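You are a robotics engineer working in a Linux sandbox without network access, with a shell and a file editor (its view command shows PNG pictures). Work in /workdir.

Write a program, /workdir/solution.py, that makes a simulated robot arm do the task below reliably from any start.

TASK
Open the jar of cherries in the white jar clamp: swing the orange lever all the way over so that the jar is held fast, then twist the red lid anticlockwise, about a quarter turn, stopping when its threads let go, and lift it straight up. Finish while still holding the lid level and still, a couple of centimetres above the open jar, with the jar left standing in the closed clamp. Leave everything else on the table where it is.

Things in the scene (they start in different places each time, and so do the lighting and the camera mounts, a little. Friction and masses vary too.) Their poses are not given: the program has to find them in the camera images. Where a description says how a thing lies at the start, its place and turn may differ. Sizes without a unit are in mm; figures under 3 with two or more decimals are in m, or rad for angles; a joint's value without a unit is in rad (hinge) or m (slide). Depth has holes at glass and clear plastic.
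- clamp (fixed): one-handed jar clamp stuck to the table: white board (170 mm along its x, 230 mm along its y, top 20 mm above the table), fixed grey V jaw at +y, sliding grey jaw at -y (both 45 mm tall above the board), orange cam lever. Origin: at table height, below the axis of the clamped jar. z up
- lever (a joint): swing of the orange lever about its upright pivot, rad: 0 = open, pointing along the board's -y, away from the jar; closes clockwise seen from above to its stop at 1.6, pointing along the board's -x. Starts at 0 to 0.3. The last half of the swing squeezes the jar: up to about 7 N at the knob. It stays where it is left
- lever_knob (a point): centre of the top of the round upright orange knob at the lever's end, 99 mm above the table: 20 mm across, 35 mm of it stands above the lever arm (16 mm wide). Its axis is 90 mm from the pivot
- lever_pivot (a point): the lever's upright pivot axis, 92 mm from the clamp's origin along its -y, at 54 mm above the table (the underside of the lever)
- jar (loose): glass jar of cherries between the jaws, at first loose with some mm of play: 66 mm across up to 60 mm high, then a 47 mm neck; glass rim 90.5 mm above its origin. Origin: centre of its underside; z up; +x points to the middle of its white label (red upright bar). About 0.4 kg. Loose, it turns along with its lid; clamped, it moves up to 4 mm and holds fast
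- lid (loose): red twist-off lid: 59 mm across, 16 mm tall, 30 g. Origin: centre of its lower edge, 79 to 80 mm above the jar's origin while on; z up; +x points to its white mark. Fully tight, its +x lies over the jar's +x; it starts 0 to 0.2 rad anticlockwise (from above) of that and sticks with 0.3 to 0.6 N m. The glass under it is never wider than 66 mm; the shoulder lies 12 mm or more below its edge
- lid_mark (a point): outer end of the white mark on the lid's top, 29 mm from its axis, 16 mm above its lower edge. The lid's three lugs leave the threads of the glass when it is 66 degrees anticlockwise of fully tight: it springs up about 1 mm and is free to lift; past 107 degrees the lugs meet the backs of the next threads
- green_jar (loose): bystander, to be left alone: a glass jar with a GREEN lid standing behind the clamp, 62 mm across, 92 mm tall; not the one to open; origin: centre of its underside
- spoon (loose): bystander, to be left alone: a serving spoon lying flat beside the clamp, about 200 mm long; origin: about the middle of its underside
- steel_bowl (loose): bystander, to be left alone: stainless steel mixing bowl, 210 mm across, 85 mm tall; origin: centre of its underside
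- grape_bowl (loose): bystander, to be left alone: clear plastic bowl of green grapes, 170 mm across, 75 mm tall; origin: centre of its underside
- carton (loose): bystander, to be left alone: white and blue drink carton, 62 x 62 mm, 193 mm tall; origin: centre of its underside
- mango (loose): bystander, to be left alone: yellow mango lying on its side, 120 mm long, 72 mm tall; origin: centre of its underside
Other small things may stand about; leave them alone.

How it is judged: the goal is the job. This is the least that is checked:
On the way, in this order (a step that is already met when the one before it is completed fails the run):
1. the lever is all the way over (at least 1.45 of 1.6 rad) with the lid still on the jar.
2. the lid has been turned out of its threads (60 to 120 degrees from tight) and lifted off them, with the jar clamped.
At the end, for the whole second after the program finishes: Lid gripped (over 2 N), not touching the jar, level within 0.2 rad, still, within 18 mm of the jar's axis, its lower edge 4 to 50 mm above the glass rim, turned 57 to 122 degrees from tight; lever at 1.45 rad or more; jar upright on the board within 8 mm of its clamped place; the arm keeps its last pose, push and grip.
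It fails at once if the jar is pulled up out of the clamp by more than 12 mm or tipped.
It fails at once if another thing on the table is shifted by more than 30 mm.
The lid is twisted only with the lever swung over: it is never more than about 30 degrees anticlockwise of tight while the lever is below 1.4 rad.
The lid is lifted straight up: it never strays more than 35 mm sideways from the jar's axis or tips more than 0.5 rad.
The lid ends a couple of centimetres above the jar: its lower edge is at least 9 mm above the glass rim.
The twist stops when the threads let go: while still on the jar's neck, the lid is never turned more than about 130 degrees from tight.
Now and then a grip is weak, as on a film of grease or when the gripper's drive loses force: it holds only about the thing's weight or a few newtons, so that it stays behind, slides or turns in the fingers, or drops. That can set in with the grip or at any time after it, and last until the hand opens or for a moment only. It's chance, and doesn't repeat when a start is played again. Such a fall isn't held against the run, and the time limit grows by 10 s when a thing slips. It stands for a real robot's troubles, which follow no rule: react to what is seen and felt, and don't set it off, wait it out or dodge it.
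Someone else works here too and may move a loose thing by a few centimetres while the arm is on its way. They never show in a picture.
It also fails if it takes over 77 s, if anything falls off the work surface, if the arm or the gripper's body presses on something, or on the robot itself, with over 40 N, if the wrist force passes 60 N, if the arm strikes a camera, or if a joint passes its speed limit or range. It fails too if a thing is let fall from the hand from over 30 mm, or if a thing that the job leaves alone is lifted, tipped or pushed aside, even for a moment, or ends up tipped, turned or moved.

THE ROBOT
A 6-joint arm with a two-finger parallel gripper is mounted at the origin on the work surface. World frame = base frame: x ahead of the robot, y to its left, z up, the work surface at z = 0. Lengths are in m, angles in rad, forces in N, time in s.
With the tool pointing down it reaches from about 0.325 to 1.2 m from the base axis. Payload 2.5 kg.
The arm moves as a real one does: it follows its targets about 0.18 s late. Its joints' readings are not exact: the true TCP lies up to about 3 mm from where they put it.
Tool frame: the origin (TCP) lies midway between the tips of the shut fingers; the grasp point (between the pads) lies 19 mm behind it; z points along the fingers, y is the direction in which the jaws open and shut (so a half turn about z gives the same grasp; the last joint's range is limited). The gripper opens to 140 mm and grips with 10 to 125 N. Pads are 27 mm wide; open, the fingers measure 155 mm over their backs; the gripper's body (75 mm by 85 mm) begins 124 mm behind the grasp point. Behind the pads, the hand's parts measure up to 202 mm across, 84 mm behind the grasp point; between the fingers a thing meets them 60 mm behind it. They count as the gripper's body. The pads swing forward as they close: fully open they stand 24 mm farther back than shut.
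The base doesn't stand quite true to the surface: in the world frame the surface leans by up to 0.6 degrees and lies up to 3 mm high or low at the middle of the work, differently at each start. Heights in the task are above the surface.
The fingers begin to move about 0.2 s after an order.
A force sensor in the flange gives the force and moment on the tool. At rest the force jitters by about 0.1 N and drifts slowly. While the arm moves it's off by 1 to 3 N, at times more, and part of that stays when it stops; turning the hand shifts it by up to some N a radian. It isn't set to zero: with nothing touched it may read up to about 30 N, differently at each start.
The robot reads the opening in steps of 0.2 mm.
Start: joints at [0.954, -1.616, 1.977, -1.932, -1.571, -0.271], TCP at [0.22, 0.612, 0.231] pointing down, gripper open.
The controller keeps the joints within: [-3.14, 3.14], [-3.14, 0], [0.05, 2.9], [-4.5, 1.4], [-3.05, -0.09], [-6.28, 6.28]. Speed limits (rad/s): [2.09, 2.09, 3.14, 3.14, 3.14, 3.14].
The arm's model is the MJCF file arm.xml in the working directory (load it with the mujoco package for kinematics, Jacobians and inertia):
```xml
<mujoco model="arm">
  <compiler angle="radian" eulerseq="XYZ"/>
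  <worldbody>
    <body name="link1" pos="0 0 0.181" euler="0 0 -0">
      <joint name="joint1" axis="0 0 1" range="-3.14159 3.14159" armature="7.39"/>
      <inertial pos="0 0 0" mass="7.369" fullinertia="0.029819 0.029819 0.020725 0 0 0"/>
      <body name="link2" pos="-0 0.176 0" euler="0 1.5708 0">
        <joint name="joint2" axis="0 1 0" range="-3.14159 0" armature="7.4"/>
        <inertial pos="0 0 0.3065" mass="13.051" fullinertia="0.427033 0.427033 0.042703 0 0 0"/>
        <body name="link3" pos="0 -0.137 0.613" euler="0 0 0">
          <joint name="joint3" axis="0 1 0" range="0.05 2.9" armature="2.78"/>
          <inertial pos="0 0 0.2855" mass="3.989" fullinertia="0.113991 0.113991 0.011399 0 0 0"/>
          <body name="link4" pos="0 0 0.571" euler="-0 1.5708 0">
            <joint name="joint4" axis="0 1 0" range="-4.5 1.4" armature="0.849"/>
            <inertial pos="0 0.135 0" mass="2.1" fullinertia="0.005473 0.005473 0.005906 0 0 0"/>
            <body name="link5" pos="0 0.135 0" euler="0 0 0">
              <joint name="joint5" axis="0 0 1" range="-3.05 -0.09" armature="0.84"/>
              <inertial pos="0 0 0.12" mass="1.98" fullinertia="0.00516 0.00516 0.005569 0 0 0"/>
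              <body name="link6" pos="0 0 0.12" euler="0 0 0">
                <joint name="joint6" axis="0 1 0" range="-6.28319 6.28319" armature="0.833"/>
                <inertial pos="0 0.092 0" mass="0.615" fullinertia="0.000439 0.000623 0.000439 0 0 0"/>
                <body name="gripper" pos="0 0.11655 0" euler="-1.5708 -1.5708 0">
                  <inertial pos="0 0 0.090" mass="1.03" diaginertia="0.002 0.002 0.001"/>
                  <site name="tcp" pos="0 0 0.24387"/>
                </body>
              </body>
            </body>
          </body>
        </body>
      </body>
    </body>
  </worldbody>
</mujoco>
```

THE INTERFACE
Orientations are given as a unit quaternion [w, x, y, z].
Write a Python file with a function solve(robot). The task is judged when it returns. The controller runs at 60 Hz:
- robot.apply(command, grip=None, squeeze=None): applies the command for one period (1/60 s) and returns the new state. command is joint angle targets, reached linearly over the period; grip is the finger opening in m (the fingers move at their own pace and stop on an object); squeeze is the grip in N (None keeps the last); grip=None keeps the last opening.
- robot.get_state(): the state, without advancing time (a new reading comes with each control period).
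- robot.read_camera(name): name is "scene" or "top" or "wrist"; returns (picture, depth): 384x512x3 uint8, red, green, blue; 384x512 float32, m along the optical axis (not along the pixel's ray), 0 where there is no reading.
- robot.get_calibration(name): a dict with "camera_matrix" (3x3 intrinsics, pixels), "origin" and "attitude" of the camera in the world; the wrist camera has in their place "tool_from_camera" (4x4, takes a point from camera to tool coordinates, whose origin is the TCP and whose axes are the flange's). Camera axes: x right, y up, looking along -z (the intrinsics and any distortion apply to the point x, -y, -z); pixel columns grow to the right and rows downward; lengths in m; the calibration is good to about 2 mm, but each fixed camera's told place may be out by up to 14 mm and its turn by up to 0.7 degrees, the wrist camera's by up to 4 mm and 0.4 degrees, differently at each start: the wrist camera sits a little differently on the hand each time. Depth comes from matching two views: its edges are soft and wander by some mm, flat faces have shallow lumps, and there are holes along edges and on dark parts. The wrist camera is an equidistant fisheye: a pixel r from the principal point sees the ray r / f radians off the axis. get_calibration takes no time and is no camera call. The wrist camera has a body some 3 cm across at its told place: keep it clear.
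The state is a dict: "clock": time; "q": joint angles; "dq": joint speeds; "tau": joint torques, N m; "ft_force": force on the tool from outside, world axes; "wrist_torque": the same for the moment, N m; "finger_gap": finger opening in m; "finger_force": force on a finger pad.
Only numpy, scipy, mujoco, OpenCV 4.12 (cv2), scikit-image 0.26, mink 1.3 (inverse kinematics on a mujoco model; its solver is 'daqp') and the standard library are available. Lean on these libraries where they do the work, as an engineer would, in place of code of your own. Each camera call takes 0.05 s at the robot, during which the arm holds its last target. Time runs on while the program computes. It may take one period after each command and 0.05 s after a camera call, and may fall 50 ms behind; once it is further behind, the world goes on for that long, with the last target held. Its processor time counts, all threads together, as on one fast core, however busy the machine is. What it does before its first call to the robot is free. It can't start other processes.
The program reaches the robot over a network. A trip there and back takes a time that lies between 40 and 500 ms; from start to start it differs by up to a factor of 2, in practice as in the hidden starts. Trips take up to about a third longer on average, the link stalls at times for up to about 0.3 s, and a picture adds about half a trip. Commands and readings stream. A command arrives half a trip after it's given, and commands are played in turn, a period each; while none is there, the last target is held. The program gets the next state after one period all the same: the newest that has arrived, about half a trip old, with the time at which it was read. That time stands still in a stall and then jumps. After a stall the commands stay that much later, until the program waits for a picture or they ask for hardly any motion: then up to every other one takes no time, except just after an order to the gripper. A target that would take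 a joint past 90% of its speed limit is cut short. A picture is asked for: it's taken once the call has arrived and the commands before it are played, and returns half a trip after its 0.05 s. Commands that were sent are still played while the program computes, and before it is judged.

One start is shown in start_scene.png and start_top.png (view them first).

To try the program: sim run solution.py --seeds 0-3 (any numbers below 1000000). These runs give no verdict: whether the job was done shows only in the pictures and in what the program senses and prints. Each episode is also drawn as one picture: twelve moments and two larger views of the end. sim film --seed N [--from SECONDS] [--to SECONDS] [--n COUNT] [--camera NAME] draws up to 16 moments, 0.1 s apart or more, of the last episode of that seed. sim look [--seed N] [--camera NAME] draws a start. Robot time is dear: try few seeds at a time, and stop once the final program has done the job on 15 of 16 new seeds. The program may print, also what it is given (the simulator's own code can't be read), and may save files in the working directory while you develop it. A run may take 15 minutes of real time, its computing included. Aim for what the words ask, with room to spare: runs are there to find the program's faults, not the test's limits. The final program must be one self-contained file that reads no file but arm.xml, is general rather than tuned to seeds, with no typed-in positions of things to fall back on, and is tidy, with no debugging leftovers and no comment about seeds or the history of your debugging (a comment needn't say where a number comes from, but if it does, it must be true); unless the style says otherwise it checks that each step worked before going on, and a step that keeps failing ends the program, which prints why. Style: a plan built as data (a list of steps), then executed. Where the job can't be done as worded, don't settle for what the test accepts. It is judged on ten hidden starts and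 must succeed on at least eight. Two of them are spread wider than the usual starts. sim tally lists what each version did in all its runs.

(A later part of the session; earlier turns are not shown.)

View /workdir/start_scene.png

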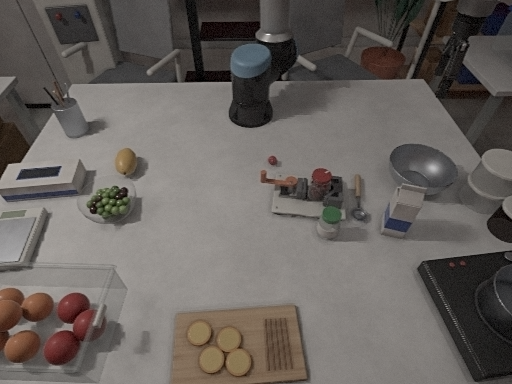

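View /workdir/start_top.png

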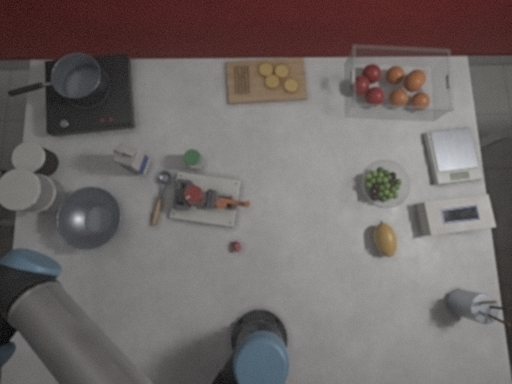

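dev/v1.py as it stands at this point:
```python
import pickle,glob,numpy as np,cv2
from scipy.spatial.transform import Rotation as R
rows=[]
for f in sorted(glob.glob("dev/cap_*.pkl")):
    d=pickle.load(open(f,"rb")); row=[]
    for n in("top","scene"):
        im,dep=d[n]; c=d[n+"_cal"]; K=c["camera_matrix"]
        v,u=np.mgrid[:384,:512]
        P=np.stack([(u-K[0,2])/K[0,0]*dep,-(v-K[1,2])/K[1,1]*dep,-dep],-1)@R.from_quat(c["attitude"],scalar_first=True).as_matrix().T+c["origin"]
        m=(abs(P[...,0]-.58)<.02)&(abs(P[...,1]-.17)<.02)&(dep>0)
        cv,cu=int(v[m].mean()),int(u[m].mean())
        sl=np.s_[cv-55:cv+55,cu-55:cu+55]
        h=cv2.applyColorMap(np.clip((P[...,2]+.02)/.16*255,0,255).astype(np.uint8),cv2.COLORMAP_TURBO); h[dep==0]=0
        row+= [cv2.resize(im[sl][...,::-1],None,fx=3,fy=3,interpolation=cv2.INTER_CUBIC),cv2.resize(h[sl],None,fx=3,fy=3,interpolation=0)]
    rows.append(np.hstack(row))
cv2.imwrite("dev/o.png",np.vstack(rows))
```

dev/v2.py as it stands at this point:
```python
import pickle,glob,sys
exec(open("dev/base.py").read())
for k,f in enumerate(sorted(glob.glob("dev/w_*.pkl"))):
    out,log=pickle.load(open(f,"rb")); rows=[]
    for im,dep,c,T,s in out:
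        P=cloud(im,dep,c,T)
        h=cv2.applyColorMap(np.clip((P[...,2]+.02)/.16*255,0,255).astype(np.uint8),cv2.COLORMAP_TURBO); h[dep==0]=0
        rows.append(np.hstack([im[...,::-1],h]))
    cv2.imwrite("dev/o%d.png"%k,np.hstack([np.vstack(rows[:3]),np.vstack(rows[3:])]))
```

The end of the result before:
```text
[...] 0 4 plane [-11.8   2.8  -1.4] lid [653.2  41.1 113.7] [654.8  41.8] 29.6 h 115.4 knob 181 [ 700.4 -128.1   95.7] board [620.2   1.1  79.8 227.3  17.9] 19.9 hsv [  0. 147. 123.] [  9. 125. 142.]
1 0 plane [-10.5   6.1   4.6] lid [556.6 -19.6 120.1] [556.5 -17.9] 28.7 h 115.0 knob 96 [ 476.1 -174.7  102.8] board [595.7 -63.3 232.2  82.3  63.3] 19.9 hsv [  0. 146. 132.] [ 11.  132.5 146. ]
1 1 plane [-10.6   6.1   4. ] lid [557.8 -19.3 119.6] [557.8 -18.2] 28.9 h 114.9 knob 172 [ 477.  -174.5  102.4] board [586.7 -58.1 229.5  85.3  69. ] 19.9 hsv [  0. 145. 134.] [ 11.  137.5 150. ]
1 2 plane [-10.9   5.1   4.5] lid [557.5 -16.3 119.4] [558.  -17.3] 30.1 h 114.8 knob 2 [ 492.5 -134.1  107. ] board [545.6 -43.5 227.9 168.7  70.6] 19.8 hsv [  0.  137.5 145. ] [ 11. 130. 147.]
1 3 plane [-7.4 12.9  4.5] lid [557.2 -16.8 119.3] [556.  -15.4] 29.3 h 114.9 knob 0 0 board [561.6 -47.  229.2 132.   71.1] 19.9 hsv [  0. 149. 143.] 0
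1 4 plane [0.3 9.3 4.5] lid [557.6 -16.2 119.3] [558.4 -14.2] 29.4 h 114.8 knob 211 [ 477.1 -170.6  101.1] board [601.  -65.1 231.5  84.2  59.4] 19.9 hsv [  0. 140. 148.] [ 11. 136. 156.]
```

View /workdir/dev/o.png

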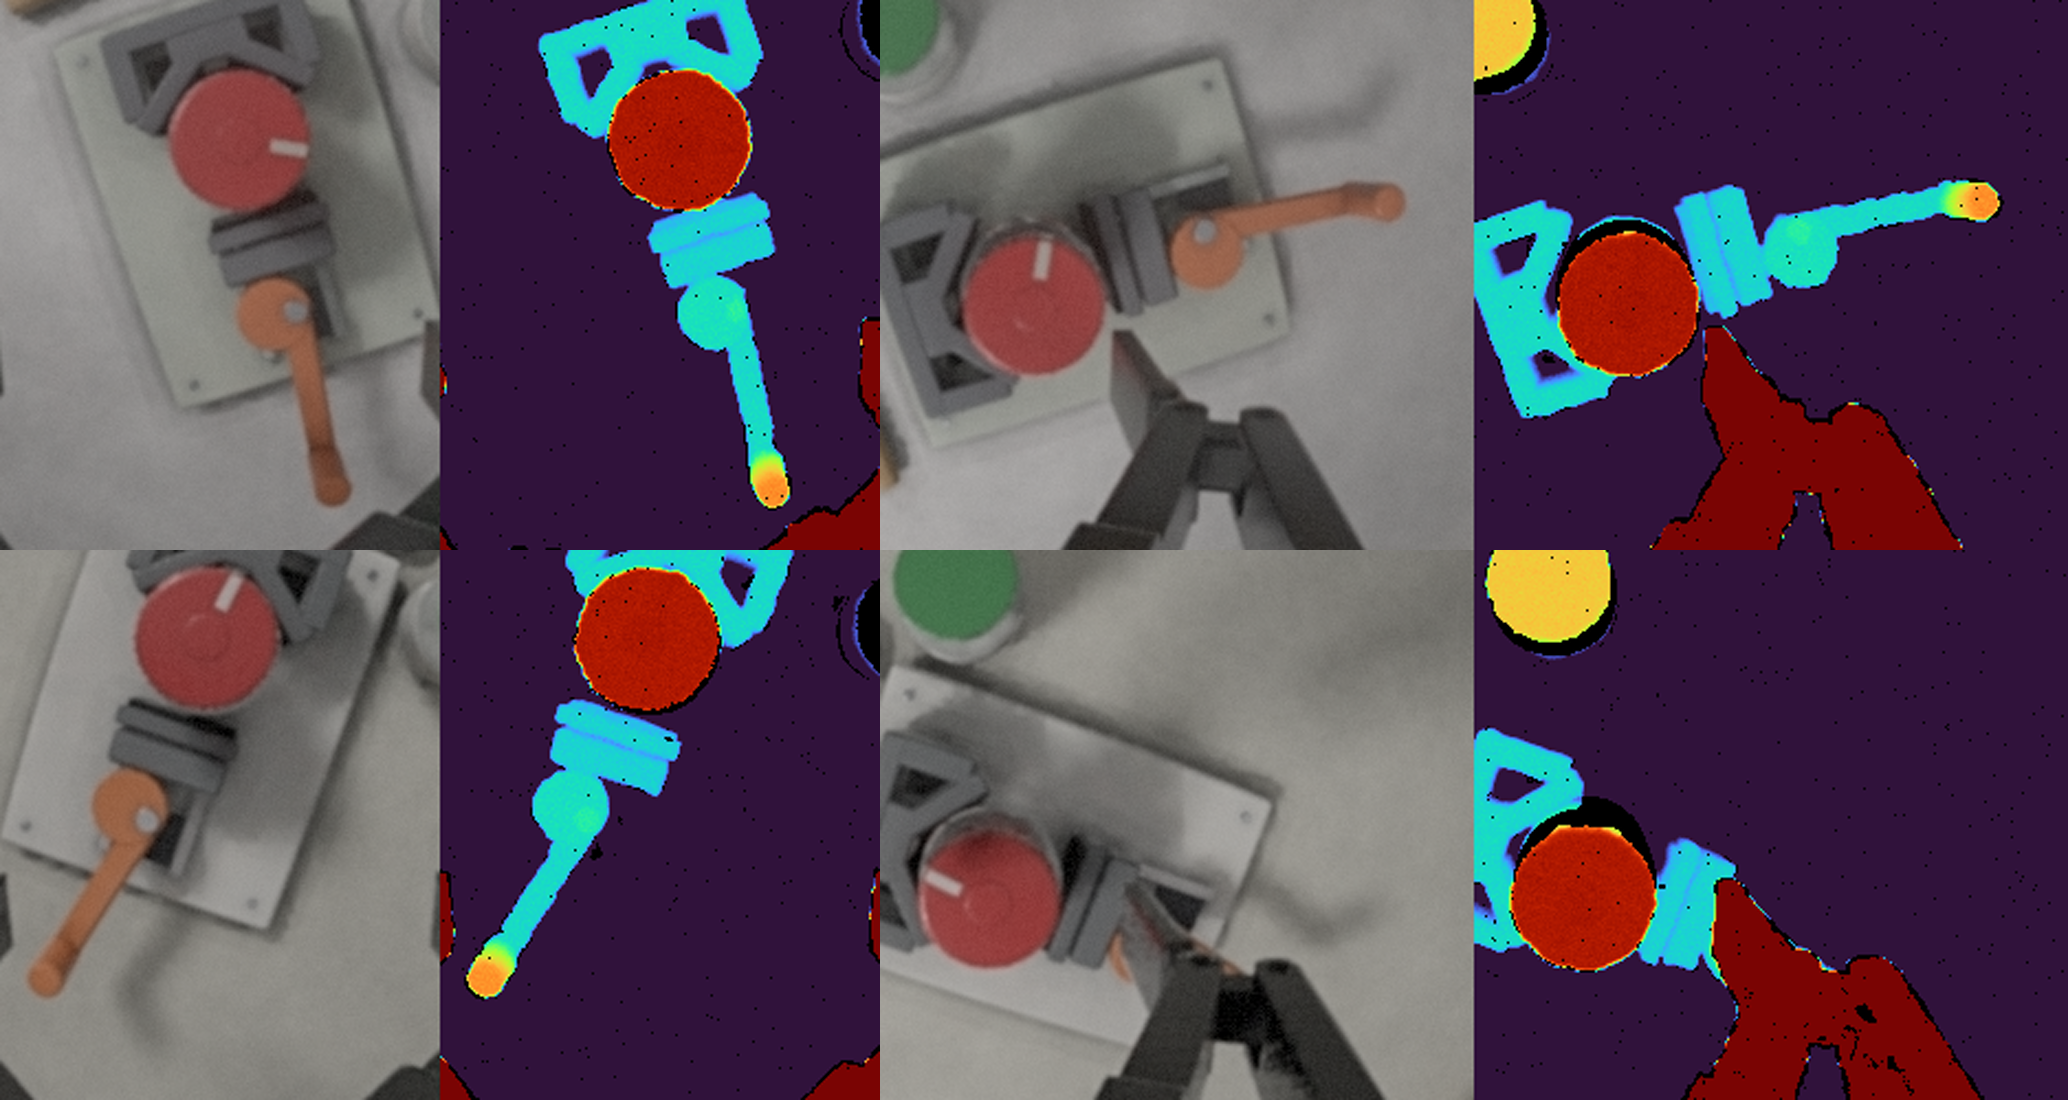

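```bash
cd /workdir; cat > solution.py <<'E'
"""Open the jar of cherries: close the clamp's lever, twist the lid free, lift it.

The job is the list PLAN at the end of the file. Every step is an action followed
by a check; a step that fails is tried again a few times and then ends the program.
Horizontal positions and directions are complex numbers x + iy in the world frame.
"""
from dataclasses import dataclass, replace
from typing import Callable

import cv2
import mink
import mujoco
import numpy as np
from scipy import ndimage, optimize, special
from scipy.spatial.transform import Rotation

DT = 1 / 60

# The clamp and the jar. Heights are above the table.
BOARD_HALF_SIZE = (0.085, 0.115)
BOARD_TOP = 0.020
JAR_TO_PIVOT = 0.092
LEVER_LENGTH = 0.090
LEVER_STOP = 1.6
KNOB_RADIUS = 0.010
KNOB_TOP = 0.099
LID_RADIUS = 0.0295
LID_HEIGHT = 0.016
LID_TOP = 0.1155
RIM_TOP = 0.1105

# The hand's way of working.
TRAVEL_HEIGHT = 0.26
LOOK_HEIGHT = 0.15
GAP_OPEN = 0.14
GAP_AT_KNOB = 0.040
GAP_PUSHING = 0.024      # loose around the knob, so that the pivot takes no radial load
GAP_AT_LID = 0.085
KNOB_REACH = 0.024       # TCP below the knob's top
LID_REACH = 0.022        # TCP below the lid's top
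SQUEEZE = 60.0
STOP_FORCE = 13.0        # well above what squeezing the jar takes
LEVER_SHUT = 1.53
TWIST = np.radians(80)   # the lid starts 0 to 11 degrees from tight; it is free from 66 to 107
TWIST_TOLERANCE = np.radians(7)
LID_CLEARANCE = 0.020    # final height of the lid's edge above the rim
YIELD_RATE = 1.0e-4      # m/s of giving way per N of load


class StepFailed(Exception):
    """A step did not have its intended result."""


def require(condition, why):
    if not condition:
        raise StepFailed(why)


def turn(angle):
    return np.exp(1j * angle)


def wrap(angle):
    return np.angle(turn(angle))


def flat(vector):
    return vector[..., 0] + 1j * vector[..., 1]


def dot(a, b):
    return (a * np.conj(b)).real


def ease(a):
    return a ** 3 * (10 - 15 * a + 6 * a * a)


def split_turning_error(values, yaws):
    """Solve value = true + error * turn(yaw) for an error that turns with the hand."""
    design = np.column_stack([np.ones(len(yaws)), turn(np.array(yaws))])
    return np.linalg.lstsq(design, np.array(values), rcond=None)[0]


# ---------------------------------------------------------------- motion

@dataclass(frozen=True)
class Pose:
    """A downward hand: TCP place, heading of the tool's x axis, lean of its up direction."""
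    xy: complex
    z: float
    yaw: float
    lean: complex = 0j

    def toward(self, goal, a):
        return Pose(*(s + a * (g - s) for s, g in zip(vars(self).values(), vars(goal).values())))

    def as_se3(self):
        rotation = (mink.SO3.exp(np.array([-self.lean.imag, self.lean.real, 0.0]))
                    @ mink.SO3.from_z_radians(self.yaw) @ mink.SO3.from_x_radians(np.pi))
        return mink.SE3.from_rotation_and_translation(
            rotation, np.array([self.xy.real, self.xy.imag, self.z]))


class Arm:
    """Streams Cartesian motions to the robot and reads its sensors."""

    def __init__(self, robot):
        self.robot = robot
        model = mujoco.MjModel.from_xml_path("arm.xml")
        self.commanded = mink.Configuration(model)
        self.measured = mink.Configuration(model)
        self.task = mink.FrameTask("tcp", "site", position_cost=1.0, orientation_cost=1.0)
        self.state = robot.get_state()
        self.commanded.update(self.state["q"])
        tool = self.tool()
        self.pose = Pose(flat(tool[:3, 3]), tool[2, 3], self.yaw())
        self.gap = GAP_OPEN
        self.fixed_bias = np.zeros(3)
        self.turning_bias = 0j

    def tool(self):
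        self.measured.update(self.state["q"])
        return self.measured.get_transform_frame_to_world("tcp", "site").as_matrix()

    def yaw(self):
        return np.angle(flat(self.tool()[:3, 0]))

    def force(self):
        """The outside force on the hand, without the sensor's offsets."""
        bias = self.turning_bias * turn(self.yaw())
        return self.state["ft_force"] - self.fixed_bias - [bias.real, bias.imag, 0.0]

    def mean_force(self):
        readings = []
        for _ in range(6):
            self.send(self.pose)
            readings.append(self.force())
        return np.mean(readings, axis=0)

    def tare(self):
        self.fixed_bias = self.fixed_bias + self.mean_force()

    def send(self, pose):
        self.task.set_target(pose.as_se3())
        for _ in range(2):
            velocity = mink.solve_ik(self.commanded, [self.task], DT, "daqp", damping=1e-9)
            self.commanded.integrate_inplace(velocity, DT)
        self.pose = pose
        self.state = self.robot.apply(self.commanded.q, grip=self.gap, squeeze=SQUEEZE)

    def follow(self, path, seconds, force_limit=None):
        """Run along path(0..1), breaking off if the force passes the limit."""
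        count = max(1, round(seconds / DT))
        for i in range(1, count + 1):
            self.send(path(ease(i / count)))
            if force_limit is not None:
                load = np.linalg.norm(self.force())
                require(load < force_limit, f"the hand met {load:.0f} N on its way")

    def move(self, speed=0.3, force_limit=None, **changes):
        start, goal = self.pose, replace(self.pose, **changes)
        distance = np.hypot(abs(goal.xy - start.xy), goal.z - start.z)
        seconds = 0.4 + max(distance / speed, abs(goal.yaw - start.yaw) / 1.5)
        self.follow(lambda a: start.toward(goal, a), seconds, force_limit)

    def wait_until(self, condition, timeout):
        for _ in range(round(timeout / DT)):
            self.send(self.pose)
            if condition():
                return True
        return False

    def settle(self):
        self.wait_until(lambda: np.abs(self.state["q"] - self.commanded.q).max() < 1e-3
                        and np.abs(self.state["dq"]).max() < 5e-3, 1.5)

    def set_gap(self, gap):
        self.gap = gap
        return self.wait_until(lambda: abs(self.state["finger_gap"] - gap) < 0.002, 2.5)

    def give_way(self, pose):
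        """The pose, shifted by one period's worth of yielding to the load on the hand."""
        force = self.force()
        shift = YIELD_RATE * DT * np.clip(force - np.clip(force, -1.5, 1.5), -30, 30)
        return replace(pose, xy=pose.xy + flat(shift), z=pose.z + shift[2])


# ---------------------------------------------------------------- vision

def fit_plane(xy, z, bands):
    """Fit z = level + dot(slope, xy) to the dominant, roughly level surface."""
    require(len(z) > 30, "too few depth readings")
    design = np.column_stack([np.ones(len(z)), xy.real, xy.imag])
    residual = z - np.median(z)
    for band in bands:
        near = np.abs(residual) < band
        plane = np.linalg.lstsq(design[near], z[near], rcond=None)[0]
        residual = z - design @ plane
    return plane[0], plane[1] + 1j * plane[2]


def blobs(mask, least):
    """The mask's connected parts of at least so many pixels, largest first."""
    _, labels, stats, _ = cv2.connectedComponentsWithStats(mask.astype(np.uint8))
    areas = stats[1:, cv2.CC_STAT_AREA]
    return [labels == i + 1 for i in np.argsort(-areas) if areas[i] >= least]


def outline(mask):
    contours, _ = cv2.findContours(mask.astype(np.uint8), cv2.RETR_EXTERNAL, cv2.CHAIN_APPROX_NONE)
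    columns, rows = max(contours, key=len)[:, 0].T
    return rows, columns


@dataclass
class Lid:
    xy: complex      # centre of the top face
    z: float
    height: float    # of that centre above the table
    lean: complex    # relative to the table
    mark: float      # heading of the white mark


class View:
    """One picture as a coloured point cloud, with heights above the table."""

    def __init__(self, picture, depth, intrinsics, camera, fisheye):
        rows, columns = np.indices(depth.shape)
        x = (columns - intrinsics[0, 2]) / intrinsics[0, 0]
        y = (rows - intrinsics[1, 2]) / intrinsics[1, 1]
        if fisheye:
            off_axis = np.maximum(np.hypot(x, y), 1e-9)
            x, y = (c * np.tan(off_axis) / off_axis for c in (x, y))
        self.eye = camera[:3, 3]
        self.rays = np.dstack([x, -y, -np.ones_like(x)]) @ camera[:3, :3].T
        points = self.eye + self.rays * depth[..., None]
        self.xy, self.z, self.valid = flat(points), points[..., 2], depth > 0

        table = self.valid & (np.abs(self.z) < 0.05) & (rows % 3 == 0) & (columns % 3 == 0)
        if fisheye:
            table &= np.abs(self.xy - flat(self.eye)) < 0.3
        self.level, self.slope = fit_plane(self.xy[table], self.z[table], (0.012, 0.006, 0.004, 0.003))
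        self.height = np.where(self.valid, self.z - self.table_z(self.xy), -1.0)

        hsv = cv2.cvtColor(picture, cv2.COLOR_RGB2HSV)
        hue, vivid = (hsv[..., 0].astype(int) + 90) % 180 - 90, hsv[..., 1] > 70
        self.red = vivid & (hue > -12) & (hue < 6)
        self.orange = vivid & (hue >= 4) & (hue < 20)
        self.paleness = 1 - hsv[..., 1] / 255

    def table_z(self, xy):
        return self.level + dot(self.slope, xy)

    def on_plane(self, pixels, level, slope):
        """Where the pixels' rays meet a plane; sharper than the depth at edges."""
        rays = self.rays[pixels]
        reach = (level + dot(slope, flat(self.eye)) - self.eye[2]) / (rays[:, 2] - dot(slope, flat(rays)))
        return flat(self.eye) + reach * flat(rays)

    def rough_clamp(self):
        """From afar: a red disc at lid height with an orange lever beside it, on a board."""
        found = []
        for blob in blobs(self.red & (np.abs(self.height - LID_TOP) < 0.015), 40):
            jar = self.xy[blob].mean()
            distance = np.abs(self.xy - jar)
            lever = (self.orange & (self.height > 0.045) & (self.height < KNOB_TOP + 0.01)
                     & (distance > 0.06) & (distance < 0.2))
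            board = np.abs(self.height[self.valid & (distance < 0.12)] - BOARD_TOP) < 0.008
            if distance[blob].max() < 2 * LID_RADIUS and lever.sum() >= 15 and board.mean() > 0.15:
                found.append((board.mean(), jar, np.angle(jar - self.xy[lever].mean())))
        require(found, "no red lid with an orange lever beside it is in sight")
        return max(found, key=lambda candidate: candidate[0])[1:]

    def board(self, jar, heading):
        """Fit the board's rectangle; returns its centre and the heading of its +y."""
        centre = jar - JAR_TO_PIVOT / 3 * turn(heading)
        near = np.abs(self.xy - centre) < 0.18
        raised = ndimage.binary_opening(near & (np.abs(self.height - BOARD_TOP) < 0.006))
        known = raised | (near & (np.abs(self.height) < 0.006))
        xy, label = self.xy[known][::5], raised[known][::5]
        require(label.sum() > 200, "the board is not in sight")

        def misfit(p, softness):
            local = (xy - p[0] - 1j * p[1]) * 1j / turn(p[2])
            inside = np.minimum(BOARD_HALF_SIZE[0] - np.abs(local.real),
                                BOARD_HALF_SIZE[1] - np.abs(local.imag))
            return special.expit(inside / softness) - label

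        p = [centre.real, centre.imag, heading]
        for softness in (0.008, 0.002):
            p = optimize.least_squares(misfit, p, args=(softness,), x_scale=(1, 1, 10), ftol=1e-5).x
        wrong = np.abs(misfit(p, 0.002)) > 0.5
        require(wrong.sum() < 0.25 * label.sum(), "the board's outline does not fit")
        return p[0] + 1j * p[1], p[2]

    def knob(self, pivot):
        on_arc = np.abs(np.abs(self.xy - pivot) - LEVER_LENGTH) < 0.03
        tops = blobs(self.orange & on_arc & (np.abs(self.height - KNOB_TOP) < 0.004), 30)
        require(tops, "the lever's knob is not in sight")
        return self.on_plane(tops[0], self.level + KNOB_TOP, self.slope).mean()

    def lid(self, jar):
        near = (np.abs(self.xy - jar) < 0.07) & (self.height > 0.095) & (self.height < 0.18)
        reds = blobs(self.red & near, 600)
        require(reds, "the lid is not in sight")
        inner = ndimage.binary_erosion(reds[0], iterations=4)
        level, slope = fit_plane(self.xy[inner], self.z[inner], (0.01, 0.003, 0.0015))

        face = near & (np.abs(self.z - level - dot(slope, self.xy)) < 0.003)
        red_face = ndimage.binary_closing(face & reds[0], iterations=4)
        edge = self.on_plane(outline(red_face), level, slope)
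        fit = optimize.least_squares(
            lambda p: np.abs(edge - p[0] - 1j * p[1]) - p[2],
            [edge.mean().real, edge.mean().imag, LID_RADIUS], loss="soft_l1", f_scale=5e-4).x
        require(abs(fit[2] - LID_RADIUS) < 0.004, "the red thing has not the lid's size")
        centre = fit[0] + 1j * fit[1]

        spokes = self.on_plane(face, level, slope) - centre
        ring = (np.abs(spokes) > 0.014) & (np.abs(spokes) < 0.026)
        degrees = np.round(np.degrees(np.angle(spokes[ring]))).astype(int) % 360
        sums, counts = (ndimage.gaussian_filter1d(np.bincount(degrees, w, 360), 4.0, mode="wrap")
                        for w in (self.paleness[face][ring], np.ones(len(degrees))))
        profile = sums / np.maximum(counts, 1e-9)
        contrast = profile - np.maximum(np.roll(profile, 22), np.roll(profile, -22))
        require(contrast.max() > 0.12, "the lid's mark is not in sight")

        z = level + dot(slope, centre)
        return Lid(centre, z, z - self.table_z(centre), self.slope - slope, np.radians(contrast.argmax()))


# ---------------------------------------------------------------- the job

class Job:
    """What is known about the scene, and the actions and checks of the plan."""

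    def __init__(self, robot):
        self.robot = robot
        self.arm = Arm(robot)
        self.camera_shift = 0j    # the wrist camera's sideways error at yaw 0
        self.table_point, self.table_level, self.table_slope = 0j, 0.0, 0j
        self.jar = self.heading = self.pivot = self.lever = None
        self.lid = self.start_mark = self.seat = None

    def above_table(self, xy, height):
        """Pose fields for a hand that stands square to the table."""
        z = self.table_level + dot(self.table_slope, xy - self.table_point) + height
        return dict(xy=xy, z=z, lean=-self.table_slope)

    def look_from_afar(self, name):
        picture, depth = self.robot.read_camera(name)
        calibration = self.robot.get_calibration(name)
        camera = np.eye(4)
        camera[:3, :3] = Rotation.from_quat(np.roll(calibration["attitude"], -1)).as_matrix()
        camera[:3, 3] = calibration["origin"]
        return View(picture, depth, calibration["camera_matrix"], camera, fisheye=False)

    def look(self):
        self.arm.settle()
        picture, depth = self.robot.read_camera("wrist")
        self.arm.state = self.robot.get_state()
        calibration = self.robot.get_calibration("wrist")
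        camera = self.arm.tool() @ calibration["tool_from_camera"]
        shift = self.camera_shift * turn(self.arm.yaw())
        camera[:2, 3] -= shift.real, shift.imag
        return View(picture, depth, calibration["camera_matrix"], camera, fisheye=True)

    def withdraw(self, gap):
        """Let go of whatever is between the fingers and rise to looking height."""
        arm = self.arm
        clear = self.above_table(arm.pose.xy, LOOK_HEIGHT)
        if arm.pose.z < clear["z"] - 0.001:
            require(arm.set_gap(gap), "the fingers do not open")
            arm.move(speed=0.15, **clear)

    # Finding things

    def find_clamp(self):
        try:
            self.jar, self.heading = self.look_from_afar("top").rough_clamp()
        except StepFailed:
            self.jar, self.heading = self.look_from_afar("scene").rough_clamp()

    def calibrate(self):
        """See the lid at two turns of the hand, to tell sensor errors from the scene."""
        arm = self.arm
        self.camera_shift, arm.turning_bias = 0j, 0j
        yaws = [self.heading - np.pi / 2, self.heading]
        arm.move(z=TRAVEL_HEIGHT)
        arm.move(xy=self.jar, yaw=yaws[0])
        lids, slopes, levels, forces = [], [], [], []
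        for yaw in yaws:
            arm.move(z=LOOK_HEIGHT, yaw=yaw)
            view = self.look()
            lids.append(view.lid(self.jar).xy)
            slopes.append(view.slope)
            levels.append(view.table_z(self.jar))
            forces.append(flat(arm.mean_force()))
        self.table_point, self.table_level = self.jar, np.mean(levels)
        self.table_slope = split_turning_error(slopes, yaws)[0]
        self.jar, self.camera_shift = split_turning_error(lids, yaws)
        arm.turning_bias = split_turning_error(forces, yaws)[1]

    def check_calibration(self):
        require(abs(self.camera_shift) < 0.010, "the two views of the lid disagree")

    def survey_clamp(self):
        """The pivot lies on the board's centre line, a lever's length from the knob."""
        pivot = self.jar - JAR_TO_PIVOT * turn(self.heading)
        self.arm.move(**self.above_table(pivot, LOOK_HEIGHT + 0.015), yaw=self.heading)
        view = self.look()
        centre, self.heading = view.board(self.jar, self.heading)
        along = turn(self.heading)
        knob = view.knob(self.jar - JAR_TO_PIVOT * along)
        local = (knob - centre) / along
        require(abs(local.imag) < 0.8 * LEVER_LENGTH, "the lever is not open")
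        self.pivot = centre + (local.real + np.sqrt(LEVER_LENGTH ** 2 - local.imag ** 2)) * along
        self.lever = self.lever_angle(knob)

    def check_survey(self):
        require(abs(self.jar - self.pivot - JAR_TO_PIVOT * turn(self.heading)) < 0.012,
                "the jar and the lever's pivot are not where the clamp should have them")

    # The lever

    def lever_angle(self, knob):
        return wrap(self.heading - np.angle(self.pivot - knob))

    def lever_pose(self, angle, height=KNOB_TOP - KNOB_REACH):
        """The hand astride the knob's arc, its pads facing along the swing."""
        yaw = self.heading - angle
        return Pose(yaw=yaw, **self.above_table(self.pivot - LEVER_LENGTH * turn(yaw), height))

    def swing_lever(self):
        arm = self.arm
        self.withdraw(GAP_AT_KNOB)
        arm.gap = GAP_AT_KNOB
        arm.move(**vars(self.lever_pose(self.lever, KNOB_TOP + 0.025)))
        require(arm.set_gap(GAP_AT_KNOB), "the fingers do not move")
        arm.settle()
        arm.tare()
        arm.move(speed=0.06, force_limit=10, **vars(self.lever_pose(self.lever)))
        arm.set_gap(GAP_PUSHING)

        play = (GAP_PUSHING / 2 - KNOB_RADIUS) / LEVER_LENGTH
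        start, angle = self.lever, max(self.lever, LEVER_STOP + play - 0.04)
        arm.follow(lambda a: self.lever_pose(start + a * (angle - start)),
                   0.5 + 1.8 * (angle - start), force_limit=30)
        while angle < LEVER_STOP + play + 0.08:
            resistance = -dot(flat(arm.force()), 1j * turn(self.heading - angle))
            if resistance > STOP_FORCE:
                break
            angle += 0.035 * DT
            arm.send(self.lever_pose(angle))
        arm.move(**vars(self.lever_pose(angle - 0.03)))

    def check_lever(self):
        self.withdraw(GAP_AT_KNOB + 0.02)
        self.lever = self.lever_angle(self.look().knob(self.pivot))
        require(self.lever > LEVER_SHUT, f"the lever stands at only {self.lever:.2f} rad")

    # The lid

    def turned(self):
        """How far the lid has been turned, as last seen."""
        return wrap(self.lid.mark - self.start_mark)

    def grip_lid(self):
        arm = self.arm
        self.withdraw(GAP_AT_LID)
        arm.gap = GAP_AT_LID
        done = 0.0 if self.start_mark is None else np.clip(self.turned(), 0, TWIST)
        arm.move(**self.above_table(self.jar, LOOK_HEIGHT), yaw=self.heading - np.pi / 2 + done)
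        self.lid = self.look().lid(self.jar)
        if self.start_mark is None:
            self.start_mark, self.jar = self.lid.mark, self.lid.xy
        arm.tare()
        arm.move(speed=0.06, force_limit=10, **self.above_table(self.lid.xy, self.lid.height - LID_REACH))
        arm.settle()
        arm.tare()
        arm.gap = 0.0
        arm.wait_until(lambda: arm.state["finger_force"] > 0.7 * SQUEEZE, 2.0)
        for _ in range(30):
            arm.send(arm.give_way(arm.pose))

    def check_grip(self):
        gap, force = self.arm.state["finger_gap"], self.arm.state["finger_force"]
        require(abs(gap - 2 * LID_RADIUS) < 0.005, f"the fingers stand {gap * 1e3:.0f} mm apart")
        require(force > 0.4 * SQUEEZE, f"the grip is only {force:.0f} N")

    def twist_lid(self):
        """Turn the hand about the jar's axis, giving way to the rise of the threads."""
        arm = self.arm
        start, rest = arm.pose.yaw, TWIST - self.turned()
        if abs(rest) > TWIST_TOLERANCE / 2:
            arm.follow(lambda a: replace(arm.give_way(arm.pose), yaw=start + a * rest),
                       0.8 + 2.4 * abs(rest), force_limit=45)

    def check_twist(self):
        self.lid = self.look().lid(self.jar)
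        require(abs(self.turned() - TWIST) < TWIST_TOLERANCE,
                f"the lid has turned {np.degrees(self.turned()):.0f} degrees")
        self.check_grip()

    def lift_lid(self):
        arm = self.arm
        self.seat = arm.pose
        rise = RIM_TOP + LID_CLEARANCE + LID_HEIGHT - self.lid.height
        arm.tare()
        arm.move(speed=0.006, force_limit=12, z=self.seat.z + 0.005)
        arm.move(speed=0.03, force_limit=12, z=self.seat.z + rise)

    def check_lift(self):
        self.lid = lid = self.look().lid(self.jar)
        clearance = lid.height - LID_HEIGHT - RIM_TOP
        require(abs(clearance - LID_CLEARANCE) < 0.005, f"the lid is {clearance * 1e3:.0f} mm above the rim")
        require(abs(lid.lean) < 0.1, f"the lid leans by {abs(lid.lean):.2f} rad")
        self.check_grip()


@dataclass(frozen=True)
class Step:
    name: str
    action: Callable
    check: Callable = None
    retry_from: str = None    # the step to go back to on failure; by default this one
    tries: int = 3


PLAN = [
    Step("find the clamp", Job.find_clamp),
    Step("calibrate the hand's sensors", Job.calibrate, Job.check_calibration),
    Step("survey the clamp", Job.survey_clamp, Job.check_survey),
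    Step("swing the lever", Job.swing_lever, Job.check_lever),
    Step("grip the lid", Job.grip_lid, Job.check_grip, tries=4),
    Step("twist the lid", Job.twist_lid, Job.check_twist, retry_from="grip the lid", tries=4),
    Step("lift the lid", Job.lift_lid, Job.check_lift, retry_from="grip the lid", tries=4),
]


def solve(robot):
    cv2.setNumThreads(1)
    job = Job(robot)
    names = [step.name for step in PLAN]
    failures = dict.fromkeys(names, 0)
    index = 0
    while index < len(PLAN):
        step = PLAN[index]
        try:
            step.action(job)
            if step.check:
                step.check(job)
            index += 1
        except StepFailed as why:
            failures[step.name] += 1
            if failures[step.name] == step.tries:
                print(f"Giving up: could not {step.name}: {why}.")
                return
            print(f"Could not {step.name}: {why}. Trying again.")
            index = names.index(step.retry_from or step.name)
    print("The jar is open.")
E
cat > dev/off.py <<'E'
import pickle,glob,sys,time; sys.path.insert(0,".")
from solution import *
for f in sorted(glob.glob("dev/cap_*.pkl")):
    d=pickle.load(open(f,"rb"))
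    for n in("top","scene"):
        c=d[n+"_cal"];M=np.eye(4);M[:3,:3]=Rotation.from_quat(np.roll(c["attitude"],-1)).as_matrix();M[:3,3]=c["origin"]
        t=time.time(); print(n,np.round(View(*d[n],c["camera_matrix"],M,False).rough_clamp(),3),time.time()-t)
for k,f in enumerate(sorted(glob.glob("dev/w_*.pkl"))):
    out,log=pickle.load(open(f,"rb"))
    for j,(im,dep,c,T,s) in enumerate(out):
        t=time.time();v=View(im,dep,c["camera_matrix"],T@c["tool_from_camera"],True); jar=[.647+.038j,.557-.018j][k]
        l=v.lid(jar); print(k,j,np.round(l.xy*1e3,1),round(l.height*1e3,1),np.round(l.lean,3),round(np.degrees(l.mark)),round(time.time()-t,3))
        if j<2:
          for e in(-.25,0,.25):
            t=time.time();b,h=v.board(jar,np.radians([108,70][k])+e); kn=v.knob(jar-.092*turn(h)); print("   ",np.round(b*1e3,1),np.degrees(h),np.round((kn-b)/turn(h)*1e3,1),np.round((l.xy-b)/turn(h)*1e3,1),round(time.time()-t,3))
E
python dev/off.py
```

```text
top [0.639+0.06j 1.844+0.j  ] 0.15952587127685547
scene [0.662+0.04j 1.797+0.j  ] 0.11899995803833008
top [0.609+0.051j 1.201+0.j   ] 0.0699005126953125
scene [0.599+0.06j 1.159+0.j  ] 0.08186578750610352
top [0.588-0.009j 1.597+0.j   ] 0.0847163200378418
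scene [0.598+0.j 1.541+0.j] 0.07227110862731934
top [0.564-0.014j 1.129+0.j   ] 0.0742635726928711
scene [0.559-0.015j 1.067+0.j   ] 0.07021021842956543
0 0 (646+38j) 115.5 (-0.001+0.005j) 353 0.201
    (654.9+12j) 108.0665361455154 (-148.9+8.7j) (27.4+0.4j) 0.079
    (654.8+12.2j) 107.98705976776617 (-149.1+8.5j) (27.3+0.4j) 0.083
    (654.8+11.9j) 108.05906376812494 (-148.8+8.6j) (27.5+0.3j) 0.072
0 1 (646.7+38.7j) 115.6 (-0.005+0.005j) 351 0.234
    (655.1+12.6j) 107.89525953041279 (-149.5+7.7j) (27.4-0j) 0.089
    (655+12.4j) 107.72066366481411 (-149.4+7j) (27.6-0.1j) 0.063
    (654.8+12.6j) 107.82253750884671 (-149.6+7.2j) (27.3-0.3j) 0.065
0 2 (647+40.3j) 115.5 (-0.002+0.005j) 347 0.175
0 3 (649.9+44.1j) 115.5 (-0.001+0.005j) 350 0.138
0 4 (653.6+41.3j) 115.5 0j 354 0.098
0 5 (653.3+40.9j) 115.4 (-0.001-0.002j) 355 0.11
1 0 (556.8-19j) 115.0 (-0.002-0.003j) 66 0.111
    (544.7-43.5j) 70.44709892016166 (-146.2+20.6j) (27.2-3.2j) 0.073
    (544.5-43.8j) 70.71528798140766 (-145.8+21.2j) (27.5-3.5j) 0.089
    (544.7-43.6j) 70.65676322472667 (-146+21.2j) (27.3-3.3j) 0.08
1 1 (558-18.6j) 115.0 (-0.001+0.001j) 66 0.118
    (545-44.5j) 70.75850361626091 (-144.7+21.5j) (28.8-3.7j) 0.09
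    (545.4-44.3j) 70.59293175528913 (-145.2+21.4j) (28.4-3.4j) 0.091
    (545.2-44.5j) 70.6979522165534 (-144.8+21.6j) (28.7-3.4j) 0.093
1 2 (557.8-16j) 114.9 (-0.001+0.003j) 62 0.083
1 3 (556.8-15.7j) 114.9 (0.001-0.001j) 68 0.085
1 4 (557.6-14.7j) 114.9 (-0.001-0.003j) 65 0.087
1 5 (558-16.6j) 114.9 (-0.001-0.005j) 69 0.104
```

```bash
cd /workdir; cat > dev/v4.py <<'E'
import pickle,glob,sys,time; sys.path.insert(0,".")
from solution import *
rows=[]
for k,f in enumerate(sorted(glob.glob("dev/w_*.pkl"))):
    out,log=pickle.load(open(f,"rb")); row=[]
    for j,(im,dep,c,T,s) in enumerate(out[1:5]):
        v=View(im,dep,c["camera_matrix"],T@c["tool_from_camera"],True); jar=[.647+.038j,.557-.018j][k]
        l=v.lid(jar); allp=np.ones((384,512),bool)
        xy=v.on_plane(allp,v.level+l.height,v.slope).reshape(384,512); d=abs(xy-l.xy).astype(np.float32)
        r,cc=np.unravel_index(d.argmin(),d.shape); sl=np.s_[r-45:r+45,cc-45:cc+45]
        big=cv2.resize(im[sl][...,::-1],None,fx=5,fy=5,interpolation=cv2.INTER_CUBIC); D=cv2.resize(d[sl],None,fx=5,fy=5)
        big[abs(D-.0295)<.0001]=(255,255,0)
        m=np.dstack([(abs(v.height-l.height)<.003)[sl],~v.valid[sl],v.red[sl]]).astype(np.uint8)*200
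        m=cv2.resize(m,None,fx=5,fy=5,interpolation=0); m[abs(D-.0295)<.0001]=255
        row.append(np.vstack([big,m]))
    rows.append(np.hstack(row))
cv2.imwrite("dev/o.png",np.vstack(rows))
E
python dev/v4.py
```

View /workdir/dev/o.png

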